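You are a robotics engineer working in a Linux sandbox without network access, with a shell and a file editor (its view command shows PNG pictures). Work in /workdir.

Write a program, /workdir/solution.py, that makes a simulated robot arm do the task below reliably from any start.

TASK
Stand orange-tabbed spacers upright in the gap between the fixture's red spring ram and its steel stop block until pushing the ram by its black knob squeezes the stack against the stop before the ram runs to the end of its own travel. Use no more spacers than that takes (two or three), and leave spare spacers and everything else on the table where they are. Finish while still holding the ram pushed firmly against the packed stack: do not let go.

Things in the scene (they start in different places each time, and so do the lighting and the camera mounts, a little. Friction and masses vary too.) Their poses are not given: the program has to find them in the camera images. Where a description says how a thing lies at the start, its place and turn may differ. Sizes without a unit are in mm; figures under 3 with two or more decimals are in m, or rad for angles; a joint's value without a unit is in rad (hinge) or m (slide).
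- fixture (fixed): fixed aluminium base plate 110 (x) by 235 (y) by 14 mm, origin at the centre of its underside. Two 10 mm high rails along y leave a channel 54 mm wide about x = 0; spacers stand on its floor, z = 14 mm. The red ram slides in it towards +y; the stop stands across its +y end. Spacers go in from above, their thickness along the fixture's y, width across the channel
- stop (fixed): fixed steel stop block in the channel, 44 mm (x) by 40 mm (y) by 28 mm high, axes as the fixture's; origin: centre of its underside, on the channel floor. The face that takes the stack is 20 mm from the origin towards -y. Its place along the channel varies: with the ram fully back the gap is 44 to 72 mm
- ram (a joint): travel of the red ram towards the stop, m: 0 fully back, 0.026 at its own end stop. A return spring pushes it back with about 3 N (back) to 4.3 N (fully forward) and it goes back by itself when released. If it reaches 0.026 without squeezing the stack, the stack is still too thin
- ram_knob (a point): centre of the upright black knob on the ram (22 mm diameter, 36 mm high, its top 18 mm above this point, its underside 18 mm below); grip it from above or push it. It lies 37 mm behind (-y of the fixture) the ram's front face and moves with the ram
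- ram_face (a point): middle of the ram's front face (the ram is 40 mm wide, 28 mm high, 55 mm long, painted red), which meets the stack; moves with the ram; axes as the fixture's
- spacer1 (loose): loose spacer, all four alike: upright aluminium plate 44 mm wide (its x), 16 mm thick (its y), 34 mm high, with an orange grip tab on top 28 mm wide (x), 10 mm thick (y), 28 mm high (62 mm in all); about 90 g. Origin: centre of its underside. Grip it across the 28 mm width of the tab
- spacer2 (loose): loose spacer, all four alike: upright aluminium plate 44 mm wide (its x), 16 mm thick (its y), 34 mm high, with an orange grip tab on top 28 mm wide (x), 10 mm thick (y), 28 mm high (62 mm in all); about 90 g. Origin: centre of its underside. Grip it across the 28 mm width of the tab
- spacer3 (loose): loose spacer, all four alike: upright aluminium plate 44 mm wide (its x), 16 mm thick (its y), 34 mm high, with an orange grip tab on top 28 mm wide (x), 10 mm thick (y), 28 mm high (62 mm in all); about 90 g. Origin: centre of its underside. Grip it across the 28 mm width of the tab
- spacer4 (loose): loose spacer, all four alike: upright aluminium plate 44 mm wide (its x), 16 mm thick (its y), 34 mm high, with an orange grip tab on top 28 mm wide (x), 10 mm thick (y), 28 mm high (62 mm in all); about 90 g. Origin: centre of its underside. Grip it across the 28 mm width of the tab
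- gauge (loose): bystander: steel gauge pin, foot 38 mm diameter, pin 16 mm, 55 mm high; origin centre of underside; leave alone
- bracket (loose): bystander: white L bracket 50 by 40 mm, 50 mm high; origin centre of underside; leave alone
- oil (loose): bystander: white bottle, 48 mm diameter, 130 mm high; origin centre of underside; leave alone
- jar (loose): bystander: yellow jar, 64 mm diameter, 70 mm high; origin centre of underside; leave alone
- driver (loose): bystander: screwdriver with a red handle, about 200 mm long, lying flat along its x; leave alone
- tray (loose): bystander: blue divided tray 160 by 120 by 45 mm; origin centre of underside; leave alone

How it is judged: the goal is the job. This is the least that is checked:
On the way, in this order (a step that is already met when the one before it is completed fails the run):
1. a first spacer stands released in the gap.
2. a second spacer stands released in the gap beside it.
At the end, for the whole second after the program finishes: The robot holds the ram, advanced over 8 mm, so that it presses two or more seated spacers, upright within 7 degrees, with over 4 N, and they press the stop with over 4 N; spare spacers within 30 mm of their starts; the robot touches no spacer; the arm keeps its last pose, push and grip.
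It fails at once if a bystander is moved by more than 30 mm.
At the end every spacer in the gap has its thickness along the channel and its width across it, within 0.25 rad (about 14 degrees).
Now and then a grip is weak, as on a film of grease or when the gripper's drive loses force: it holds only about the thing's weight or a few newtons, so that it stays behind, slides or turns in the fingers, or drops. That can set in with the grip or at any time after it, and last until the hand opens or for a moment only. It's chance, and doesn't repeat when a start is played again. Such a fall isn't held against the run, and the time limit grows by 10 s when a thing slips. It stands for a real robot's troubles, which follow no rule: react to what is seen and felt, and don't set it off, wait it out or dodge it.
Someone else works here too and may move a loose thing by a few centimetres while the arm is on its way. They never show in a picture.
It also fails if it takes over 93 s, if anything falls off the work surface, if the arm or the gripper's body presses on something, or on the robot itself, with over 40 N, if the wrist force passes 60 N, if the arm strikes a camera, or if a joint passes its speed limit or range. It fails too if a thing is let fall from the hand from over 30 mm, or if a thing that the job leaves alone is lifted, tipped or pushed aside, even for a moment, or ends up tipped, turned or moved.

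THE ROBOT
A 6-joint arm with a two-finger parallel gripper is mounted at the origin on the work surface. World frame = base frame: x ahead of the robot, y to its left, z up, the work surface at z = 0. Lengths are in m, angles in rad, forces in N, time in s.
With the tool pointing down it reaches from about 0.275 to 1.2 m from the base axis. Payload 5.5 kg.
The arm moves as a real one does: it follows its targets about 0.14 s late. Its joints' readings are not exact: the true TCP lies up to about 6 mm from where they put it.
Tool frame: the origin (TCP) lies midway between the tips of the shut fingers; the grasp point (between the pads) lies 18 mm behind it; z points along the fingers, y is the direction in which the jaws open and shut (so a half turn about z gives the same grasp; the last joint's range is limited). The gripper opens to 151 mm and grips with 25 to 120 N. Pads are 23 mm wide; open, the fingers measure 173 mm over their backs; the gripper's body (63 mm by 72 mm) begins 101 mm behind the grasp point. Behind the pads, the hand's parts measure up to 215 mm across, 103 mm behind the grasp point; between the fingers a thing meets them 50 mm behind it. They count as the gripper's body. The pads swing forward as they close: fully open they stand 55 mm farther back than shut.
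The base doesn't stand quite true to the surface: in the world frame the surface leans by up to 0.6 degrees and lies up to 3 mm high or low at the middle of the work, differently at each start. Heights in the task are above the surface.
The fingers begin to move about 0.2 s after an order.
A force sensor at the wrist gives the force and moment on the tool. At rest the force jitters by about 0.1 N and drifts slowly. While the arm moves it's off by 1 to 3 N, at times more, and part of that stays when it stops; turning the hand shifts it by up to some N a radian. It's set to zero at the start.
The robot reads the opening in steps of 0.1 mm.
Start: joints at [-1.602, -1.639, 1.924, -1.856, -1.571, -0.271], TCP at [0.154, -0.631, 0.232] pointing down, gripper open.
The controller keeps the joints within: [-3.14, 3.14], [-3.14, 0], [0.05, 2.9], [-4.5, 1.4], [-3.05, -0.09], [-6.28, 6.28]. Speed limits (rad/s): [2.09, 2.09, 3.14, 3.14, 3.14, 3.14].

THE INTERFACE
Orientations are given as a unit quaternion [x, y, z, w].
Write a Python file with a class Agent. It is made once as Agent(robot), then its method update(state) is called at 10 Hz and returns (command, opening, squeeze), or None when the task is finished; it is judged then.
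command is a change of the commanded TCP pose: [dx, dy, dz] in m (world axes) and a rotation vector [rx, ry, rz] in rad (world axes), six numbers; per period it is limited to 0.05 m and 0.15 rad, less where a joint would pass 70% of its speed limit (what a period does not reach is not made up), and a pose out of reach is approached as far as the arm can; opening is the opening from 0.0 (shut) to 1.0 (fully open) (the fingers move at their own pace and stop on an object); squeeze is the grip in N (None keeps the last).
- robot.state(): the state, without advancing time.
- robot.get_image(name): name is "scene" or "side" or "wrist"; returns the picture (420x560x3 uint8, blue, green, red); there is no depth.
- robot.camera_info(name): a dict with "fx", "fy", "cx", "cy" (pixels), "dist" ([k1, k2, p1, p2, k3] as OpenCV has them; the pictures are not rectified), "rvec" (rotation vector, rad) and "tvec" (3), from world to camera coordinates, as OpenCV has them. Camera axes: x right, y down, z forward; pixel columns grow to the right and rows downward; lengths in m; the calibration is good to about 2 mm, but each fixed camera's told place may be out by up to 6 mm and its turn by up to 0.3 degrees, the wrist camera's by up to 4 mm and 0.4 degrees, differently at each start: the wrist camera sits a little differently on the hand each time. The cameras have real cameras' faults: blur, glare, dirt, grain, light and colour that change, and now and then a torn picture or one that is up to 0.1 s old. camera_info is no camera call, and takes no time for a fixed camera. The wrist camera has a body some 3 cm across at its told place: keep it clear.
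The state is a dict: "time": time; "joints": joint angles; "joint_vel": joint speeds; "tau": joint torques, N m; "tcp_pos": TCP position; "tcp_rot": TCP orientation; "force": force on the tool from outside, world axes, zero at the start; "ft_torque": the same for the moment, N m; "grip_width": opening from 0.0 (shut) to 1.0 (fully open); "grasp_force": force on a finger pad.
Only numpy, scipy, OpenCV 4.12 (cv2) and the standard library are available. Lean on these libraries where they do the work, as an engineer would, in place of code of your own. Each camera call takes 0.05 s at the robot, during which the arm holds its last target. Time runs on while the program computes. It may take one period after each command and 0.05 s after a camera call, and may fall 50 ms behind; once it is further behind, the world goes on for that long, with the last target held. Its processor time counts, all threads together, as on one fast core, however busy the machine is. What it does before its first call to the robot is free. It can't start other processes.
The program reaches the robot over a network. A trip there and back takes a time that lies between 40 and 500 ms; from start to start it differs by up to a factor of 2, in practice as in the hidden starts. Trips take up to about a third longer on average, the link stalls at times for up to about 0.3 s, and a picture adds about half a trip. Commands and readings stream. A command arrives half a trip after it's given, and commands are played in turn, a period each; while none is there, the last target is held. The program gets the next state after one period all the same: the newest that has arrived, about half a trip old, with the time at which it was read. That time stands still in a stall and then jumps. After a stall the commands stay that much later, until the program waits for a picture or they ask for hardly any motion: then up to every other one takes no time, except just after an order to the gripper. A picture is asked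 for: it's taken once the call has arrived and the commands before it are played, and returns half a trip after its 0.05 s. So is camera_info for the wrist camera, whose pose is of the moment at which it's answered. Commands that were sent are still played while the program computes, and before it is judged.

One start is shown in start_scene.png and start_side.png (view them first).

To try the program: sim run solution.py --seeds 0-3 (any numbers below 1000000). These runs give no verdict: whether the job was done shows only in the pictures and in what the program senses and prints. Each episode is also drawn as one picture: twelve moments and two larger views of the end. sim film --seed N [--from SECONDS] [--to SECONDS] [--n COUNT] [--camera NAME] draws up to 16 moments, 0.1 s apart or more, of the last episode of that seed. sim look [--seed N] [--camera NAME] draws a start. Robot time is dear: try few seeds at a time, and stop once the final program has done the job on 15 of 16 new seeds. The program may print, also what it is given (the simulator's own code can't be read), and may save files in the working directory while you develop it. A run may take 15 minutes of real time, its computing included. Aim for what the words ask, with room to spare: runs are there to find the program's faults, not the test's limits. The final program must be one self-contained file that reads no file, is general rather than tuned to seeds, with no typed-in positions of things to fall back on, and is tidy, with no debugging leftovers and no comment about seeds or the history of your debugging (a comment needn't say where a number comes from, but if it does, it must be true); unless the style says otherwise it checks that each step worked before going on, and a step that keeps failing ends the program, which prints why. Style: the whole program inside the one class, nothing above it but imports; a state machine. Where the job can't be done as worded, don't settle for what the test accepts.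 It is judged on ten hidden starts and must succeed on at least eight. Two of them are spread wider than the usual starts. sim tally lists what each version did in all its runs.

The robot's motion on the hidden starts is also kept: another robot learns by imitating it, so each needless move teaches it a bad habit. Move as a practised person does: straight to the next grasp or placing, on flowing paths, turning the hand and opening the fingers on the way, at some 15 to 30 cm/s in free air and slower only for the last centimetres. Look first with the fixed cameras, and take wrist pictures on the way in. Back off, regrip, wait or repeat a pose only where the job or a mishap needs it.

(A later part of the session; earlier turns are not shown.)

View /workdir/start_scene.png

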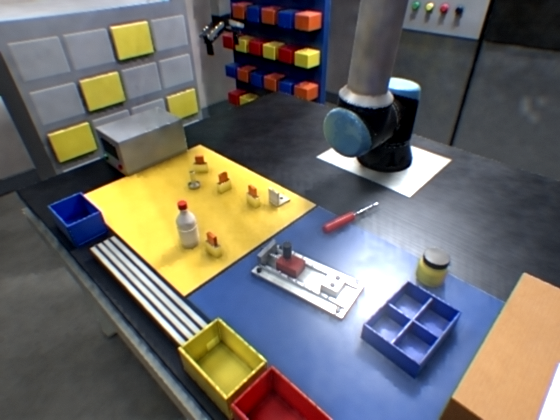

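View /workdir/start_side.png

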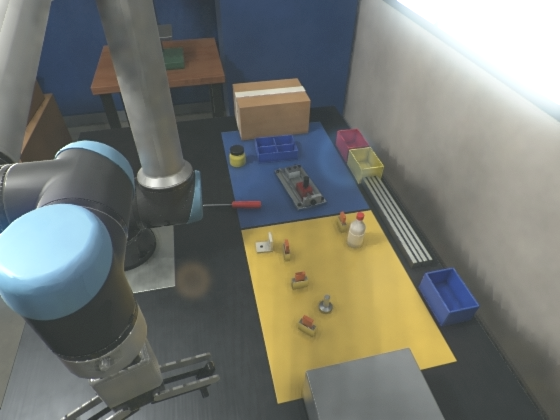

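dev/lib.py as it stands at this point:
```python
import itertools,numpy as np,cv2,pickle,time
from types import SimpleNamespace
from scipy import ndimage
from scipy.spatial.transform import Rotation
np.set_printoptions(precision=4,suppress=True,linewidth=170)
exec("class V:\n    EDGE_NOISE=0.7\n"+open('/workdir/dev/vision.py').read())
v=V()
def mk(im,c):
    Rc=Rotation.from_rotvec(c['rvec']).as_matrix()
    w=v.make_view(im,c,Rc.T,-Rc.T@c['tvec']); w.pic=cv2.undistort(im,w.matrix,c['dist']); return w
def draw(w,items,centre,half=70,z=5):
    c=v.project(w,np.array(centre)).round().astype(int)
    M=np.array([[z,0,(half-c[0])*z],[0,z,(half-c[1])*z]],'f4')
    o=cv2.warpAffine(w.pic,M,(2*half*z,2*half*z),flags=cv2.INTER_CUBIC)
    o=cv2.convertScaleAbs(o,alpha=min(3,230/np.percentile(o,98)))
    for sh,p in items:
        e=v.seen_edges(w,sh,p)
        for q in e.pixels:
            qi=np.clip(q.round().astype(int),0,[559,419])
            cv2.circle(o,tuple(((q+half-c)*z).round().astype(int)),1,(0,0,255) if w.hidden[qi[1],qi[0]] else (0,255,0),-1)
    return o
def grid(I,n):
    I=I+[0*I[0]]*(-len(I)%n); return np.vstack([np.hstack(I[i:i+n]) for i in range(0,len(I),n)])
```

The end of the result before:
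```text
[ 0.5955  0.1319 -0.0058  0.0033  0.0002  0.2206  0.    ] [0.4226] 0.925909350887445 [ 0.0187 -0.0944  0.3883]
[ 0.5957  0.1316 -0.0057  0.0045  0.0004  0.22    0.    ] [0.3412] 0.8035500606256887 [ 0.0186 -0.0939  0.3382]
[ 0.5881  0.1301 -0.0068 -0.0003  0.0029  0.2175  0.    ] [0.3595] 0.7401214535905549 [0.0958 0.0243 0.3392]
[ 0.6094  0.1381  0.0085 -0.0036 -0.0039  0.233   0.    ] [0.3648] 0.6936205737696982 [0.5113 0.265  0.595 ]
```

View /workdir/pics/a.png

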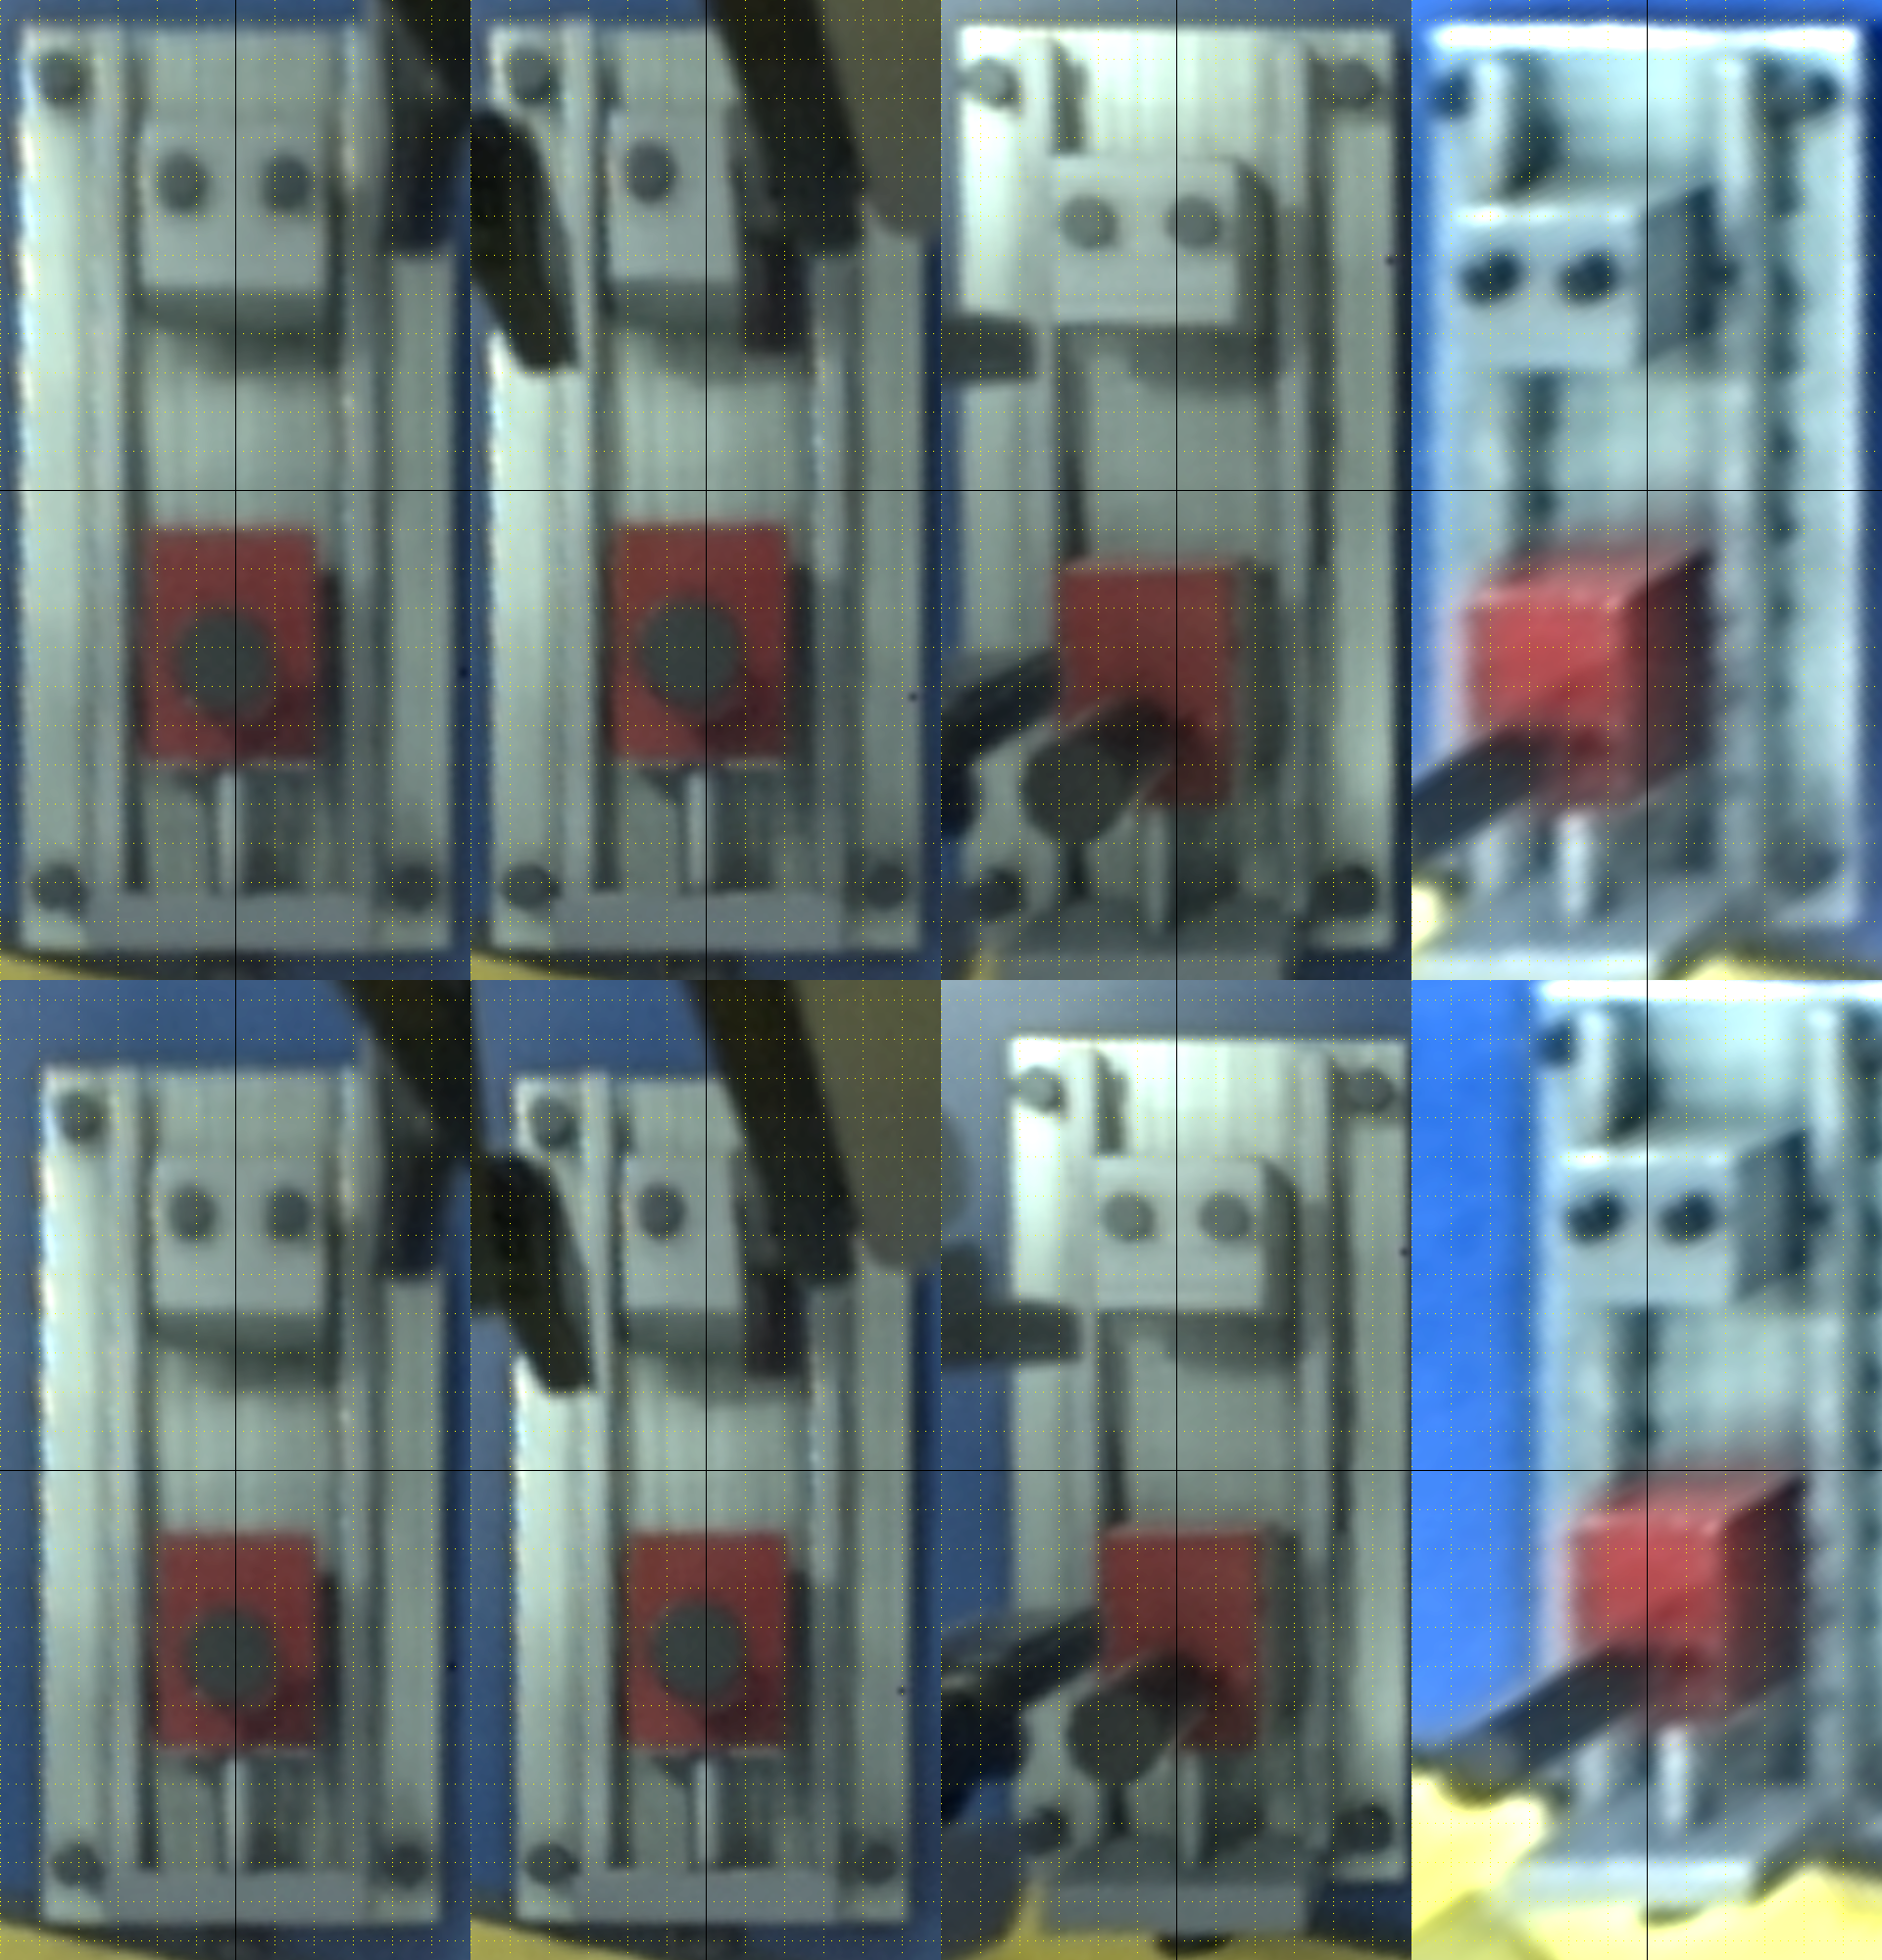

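```bash
cd /workdir/dev; cat > survey.py <<'E'
    # ------------------------------------------------------------------ finding things

    def build_shapes(self):
        face, floor, top = self.RAM_FACE, self.FLOOR, self.FLOOR + 0.028
        frame = [((-0.055, -0.1175, 0), (0.055, 0.1175, floor), False, False),
                 ((-0.020, face - 0.055, floor), (0.020, face, top), True, False),
                 ((-0.035, -0.117, floor), (0.035, -0.103, 0.052), False, False)]
        stop = [((-0.022, face, floor), (0.022, face + 0.040, top), False, True)]
        bolts = [((x, y, floor + 0.003), 0.0062, False) for x in (-0.045, 0.045) for y in (-0.103, 0.103)]
        stop_bolts = [((x, face + 0.024, top + 0.002), 0.006, True) for x in (-0.012, 0.012)]
        self.frame_shape = self.outline(frame, bolts, 0.010)
        self.stop_shape = self.outline(stop, stop_bolts, 0.004)
        self.fixture_shape = self.outline(frame + stop, bolts + stop_bolts, 0.004)
        self.spacer_shape = self.outline([((-0.022, -0.008, 0), (0.022, 0.008, 0.034), False, False),
                                          ((-0.014, -0.005, 0.034), (0.014, 0.005, 0.062), True, False)], [], 0.003)

    def spots(self, view, size, height, least):
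        """Places at a given height on the work surface that look redder than their surroundings."""
        contrast = cv2.GaussianBlur(view.redness, (0, 0), size) - cv2.GaussianBlur(view.redness, (0, 0), 3 * size)
        peaks = (contrast == cv2.dilate(contrast, np.ones((7, 7)))) & (contrast > least)
        found = [(contrast[v, u], self.on_level(view, (u, v), height)) for v, u in np.argwhere(peaks)]
        return [(c, p) for c, p in found if p[0] > 0.2 and 0.275 < np.hypot(*p[:2]) < 1.0 and (p - view.eye) @ view.turn[:, 2] > 0]

    def paired_spots(self, views, size, height, least, apart):
        """Spots on which both fixed cameras agree, strongest first."""
        first, second = (self.spots(view, size, height, least) for view in views)
        pairs = [(a * b, (p + q) / 2) for a, p in first for b, q in second if np.linalg.norm(p - q) < apart]
        kept = []
        for _, point in sorted(pairs, key=lambda pair: -pair[0]):
            if all(np.linalg.norm(point - other) > 0.02 for other in kept):
                kept.append(point)
        return kept

    def find_fixture(self, views):
        """The fixture's pose, with the gap as its last entry, or None."""
        centre = np.array([0, self.RAM_FACE - 0.0275, 0])
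        about_ram = SimpleNamespace(**{**vars(self.frame_shape), "points": self.frame_shape.points - centre,
                                       "boxes": [(lo - centre, hi - centre, p, s) for lo, hi, p, s in self.frame_shape.boxes]})
        rams = [p for p in self.paired_spots(views, 3.5, 0.035, 0.08, 0.04)
                if all(self.sample(ndimage.maximum_filter(v.redness, 15), self.project(v, p)[None, None]) > 0.55 for v in views)]
        fits = [self.search(views, about_ram, np.r_[p[:2], np.zeros(5)], np.arange(-np.pi, np.pi, 0.06), 0.018, 0.003, 0.006)
                for p in rams[:4]]
        if not fits:
            return None
        pose, scores = max(fits, key=lambda fit: fit[1].sum())
        pose[:3] = self.place(pose, -centre)
        own = []
        for view in views:
            fit, _ = self.search([view], self.frame_shape, pose, pose[5] + np.arange(-0.06, 0.07, 0.02), 0.012, 0.0015)
            own.append(self.refine(view, self.frame_shape, fit, (0.005, 0.005, 0.002, 0, 0, 0.03, 0))[0])
        pose = np.mean(own, 0)
        pose[6] = self.find_gap(views, own)
        return pose,scores,own

    def find_gap(self, views, poses):
        """Slide the stop block along the channel to where it matches best."""
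        gaps = np.arange(0.038, 0.080, 0.0005)
        middle = [np.r_[pose[:6], gaps.mean()] for pose in poses]
        scores = sum(self.match(view, self.stop_shape, pose, np.outer(gaps - pose[6], self.place(pose, [0, 1, 0]) - pose[:3]))
                     for view, pose in zip(views, middle))
        return gaps[scores.argmax()]

    def find_spacers(self, views, fixture):
        """Poses of the spacers that stand on the table, most certain first."""
        places = self.paired_spots(views, 1.5, 0.05, 0.02, 0.022)[:14]
        places += [p for view in views for _, p in sorted(self.spots(view, 1.5, 0.05, 0.08), key=lambda s: -s[0])[:12]]
        tried, fits = [], []
        for place in places:
            local = Rotation.from_euler("z", -fixture[5]).apply(place - fixture[:3])
            if (np.abs(local[:2]) < (0.065, 0.125)).all() or any(np.linalg.norm(place - p) < 0.015 for p in tried):
                continue
            tried.append(place)
            fits.append(self.search(views, self.spacer_shape, np.r_[place[:2], np.zeros(5)],
                                    np.arange(0, np.pi, np.pi / 18), 0.014, 0.002, 0.006))
        kept = []
        for pose, scores in sorted(fits, key=lambda fit: -fit[1].sum()):
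            if all(np.linalg.norm(pose[:2] - other[0][:2]) > 0.04 for other in kept):
                kept.append((pose, scores))
        return kept

E
sed -i "s|^exec(.*|exec('class V:\\\\n    EDGE_NOISE=0.7;RAM_FACE=-0.015;FLOOR=0.014\\\\n'+open('/workdir/dev/vision.py').read()+open('/workdir/dev/survey.py').read())|; s/^v=V()/v=V();v.build_shapes()/" lib.py
cat > e.py <<'E'
from lib import *
I=[];J=[]
for s in range(12):
    d=pickle.load(open(f'../data/p_{s}.pkl','rb'))
    t=time.process_time()
    W=[mk(*d[n]) for n in('scene','side')];t1=time.process_time()
    p,sc,own=v.find_fixture(W);t2=time.process_time()
    S=v.find_spacers(W,p)
    print(s,p,sc,own[0]-own[1],round(t1-t,2),round(t2-t1,2),round(time.process_time()-t2,2))
    print('   ',[tuple(np.round(x[1],2).tolist()) for x in S[:7]])
    for w,o in zip(W,own): I.append(draw(w,[(v.fixture_shape,np.r_[o[:6],p[6]])],p[:3],62,3))
    for q,_ in S[:5]:
        for w in W: J.append(draw(w,[(v.spacer_shape,q)],q[:3]+[0,0,.03],16,5))
    J+=[0*J[0]]*(-len(J)%10)
cv2.imwrite('../pics/a.png',grid(I,6));cv2.imwrite('../pics/b.png',grid(J,10))
E
OMP_NUM_THREADS=1 python3 e.py
```

View /workdir/pics/a.png

View /workdir/pics/b.png

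```text
0 [ 0.669   0.1201 -0.0006  0.      0.     -0.2388  0.0675] [0.7106 0.6823] [-0.0064 -0.0048  0.0002  0.      0.     -0.0062  0.    ] 0.23 1.1 1.72
    [(0.57, 0.64), (0.52, 0.66), (0.49, 0.55), (0.38, 0.65), (0.28, 0.37), (0.18, 0.45), (0.32, 0.3)]
1 [ 0.5985  0.1282 -0.0003  0.      0.      0.2195  0.055 ] [0.4174 0.6892] [0.0079 0.0134 0.0005 0.     0.     0.0158 0.    ] 0.26 1.32 1.78
    [(0.69, 0.56), (0.56, 0.64), (0.58, 0.62), (0.46, 0.48), (0.25, 0.53), (0.1, 0.51), (0.28, 0.25)]
2 [ 0.4712  0.2682  0.0004  0.      0.     -0.1488  0.0475] [0.6886 0.5282] [-0.0009  0.0007 -0.0005  0.      0.      0.0133  0.    ] 0.09 0.57 1.84
    [(0.6, 0.59), (0.59, 0.55), (0.52, 0.61), (0.18, 0.55), (0.6, 0.12), (0.14, 0.57), (0.27, 0.42)]
3 [ 0.6433  0.1961 -0.0004  0.      0.     -0.1505  0.064 ] [0.7361 0.6979] [ 0.0011  0.0116 -0.0008  0.      0.      0.004   0.    ] 0.09 1.59 1.83
    [(0.6, 0.54), (0.31, 0.64), (0.42, 0.48), (0.5, 0.3), (0.14, 0.51), (0.54, 0.09), (0.42, 0.19)]
4 [ 0.5428  0.2255 -0.0012  0.      0.     -0.2121  0.0585] [0.4032 0.5784] [-0.0042 -0.0127 -0.0013  0.      0.     -0.0102  0.    ] 0.1 2.41 2.42
    [(0.65, 0.57), (0.57, 0.63), (0.61, 0.59), (0.51, 0.57), (0.17, 0.51), (0.39, 0.26), (0.34, 0.24)]
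5 [ 0.629   0.2115  0.0006  0.      0.     -0.1019  0.055 ] [0.6356 0.6505] [ 0.0023 -0.0059  0.0013  0.      0.      0.0084  0.    ] 0.06 1.7 1.97
    [(0.67, 0.63), (0.69, 0.53), (0.59, 0.58), (0.5, 0.55), (0.21, 0.52), (0.28, 0.35), (0.37, 0.26)]
6 [ 0.5935  0.176   0.0001  0.      0.     -0.0572  0.0615] [0.6018 0.6436] [-0.0014 -0.0029  0.0007  0.      0.      0.0024  0.    ] 0.11 2.23 2.81
    [(0.65, 0.62), (0.61, 0.53), (0.47, 0.58), (0.53, 0.52), (0.41, 0.34), (0.26, 0.39), (0.32, 0.31)]
7 [ 0.6047  0.1059  0.0001  0.      0.     -0.1378  0.0675] [0.6984 0.7253] [-0.0018 -0.0047  0.001   0.      0.      0.0014  0.    ] 0.1 2.14 2.35
    [(0.59, 0.67), (0.48, 0.58), (0.48, 0.51), (0.21, 0.48), (0.39, 0.25), (0.44, 0.19), (0.11, 0.5)]
8 [0.5    0.1375 0.0002 0.     0.     0.1304 0.056 ] [0.3514 0.6737] [ 0.0087  0.0115  0.0022  0.      0.     -0.0234  0.    ] 0.07 1.52 2.58
    [(0.58, 0.67), (0.58, 0.56), (0.56, 0.56), (0.46, 0.64), (0.15, 0.55), (0.52, 0.16), (0.37, 0.25)]
9 [ 0.5439  0.1876 -0.0001  0.      0.      0.1393  0.069 ] [0.6759 0.6049] [ 0.0082  0.0045  0.0012  0.      0.     -0.0008  0.    ] 0.08 2.15 3.47
    [(0.63, 0.67), (0.53, 0.58), (0.23, 0.56), (0.31, 0.47), (0.58, 0.16), (0.14, 0.55), (0.44, 0.22)]
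10 [ 0.6072  0.0587 -0.0004  0.      0.     -0.1718  0.0475] [0.6431 0.6904] [ 0.0023 -0.0066 -0.0009  0.      0.     -0.0074  0.    ] 0.08 2.82 2.17
    [(0.6, 0.66), (0.58, 0.67), (0.59, 0.65), (0.57, 0.64), (0.22, 0.47), (0.22, 0.47), (0.3, 0.32)]
11 [ 0.4966  0.0085 -0.0006  0.      0.      0.0345  0.048 ] [0.6851 0.7372] [-0.0004 -0.0015  0.0013  0.      0.     -0.0047  0.    ] 0.08 2.86 2.99
    [(0.57, 0.65), (0.55, 0.61), (0.56, 0.57), (0.5, 0.58), (0.34, 0.5), (0.27, 0.5), (0.43, 0.32)]
```

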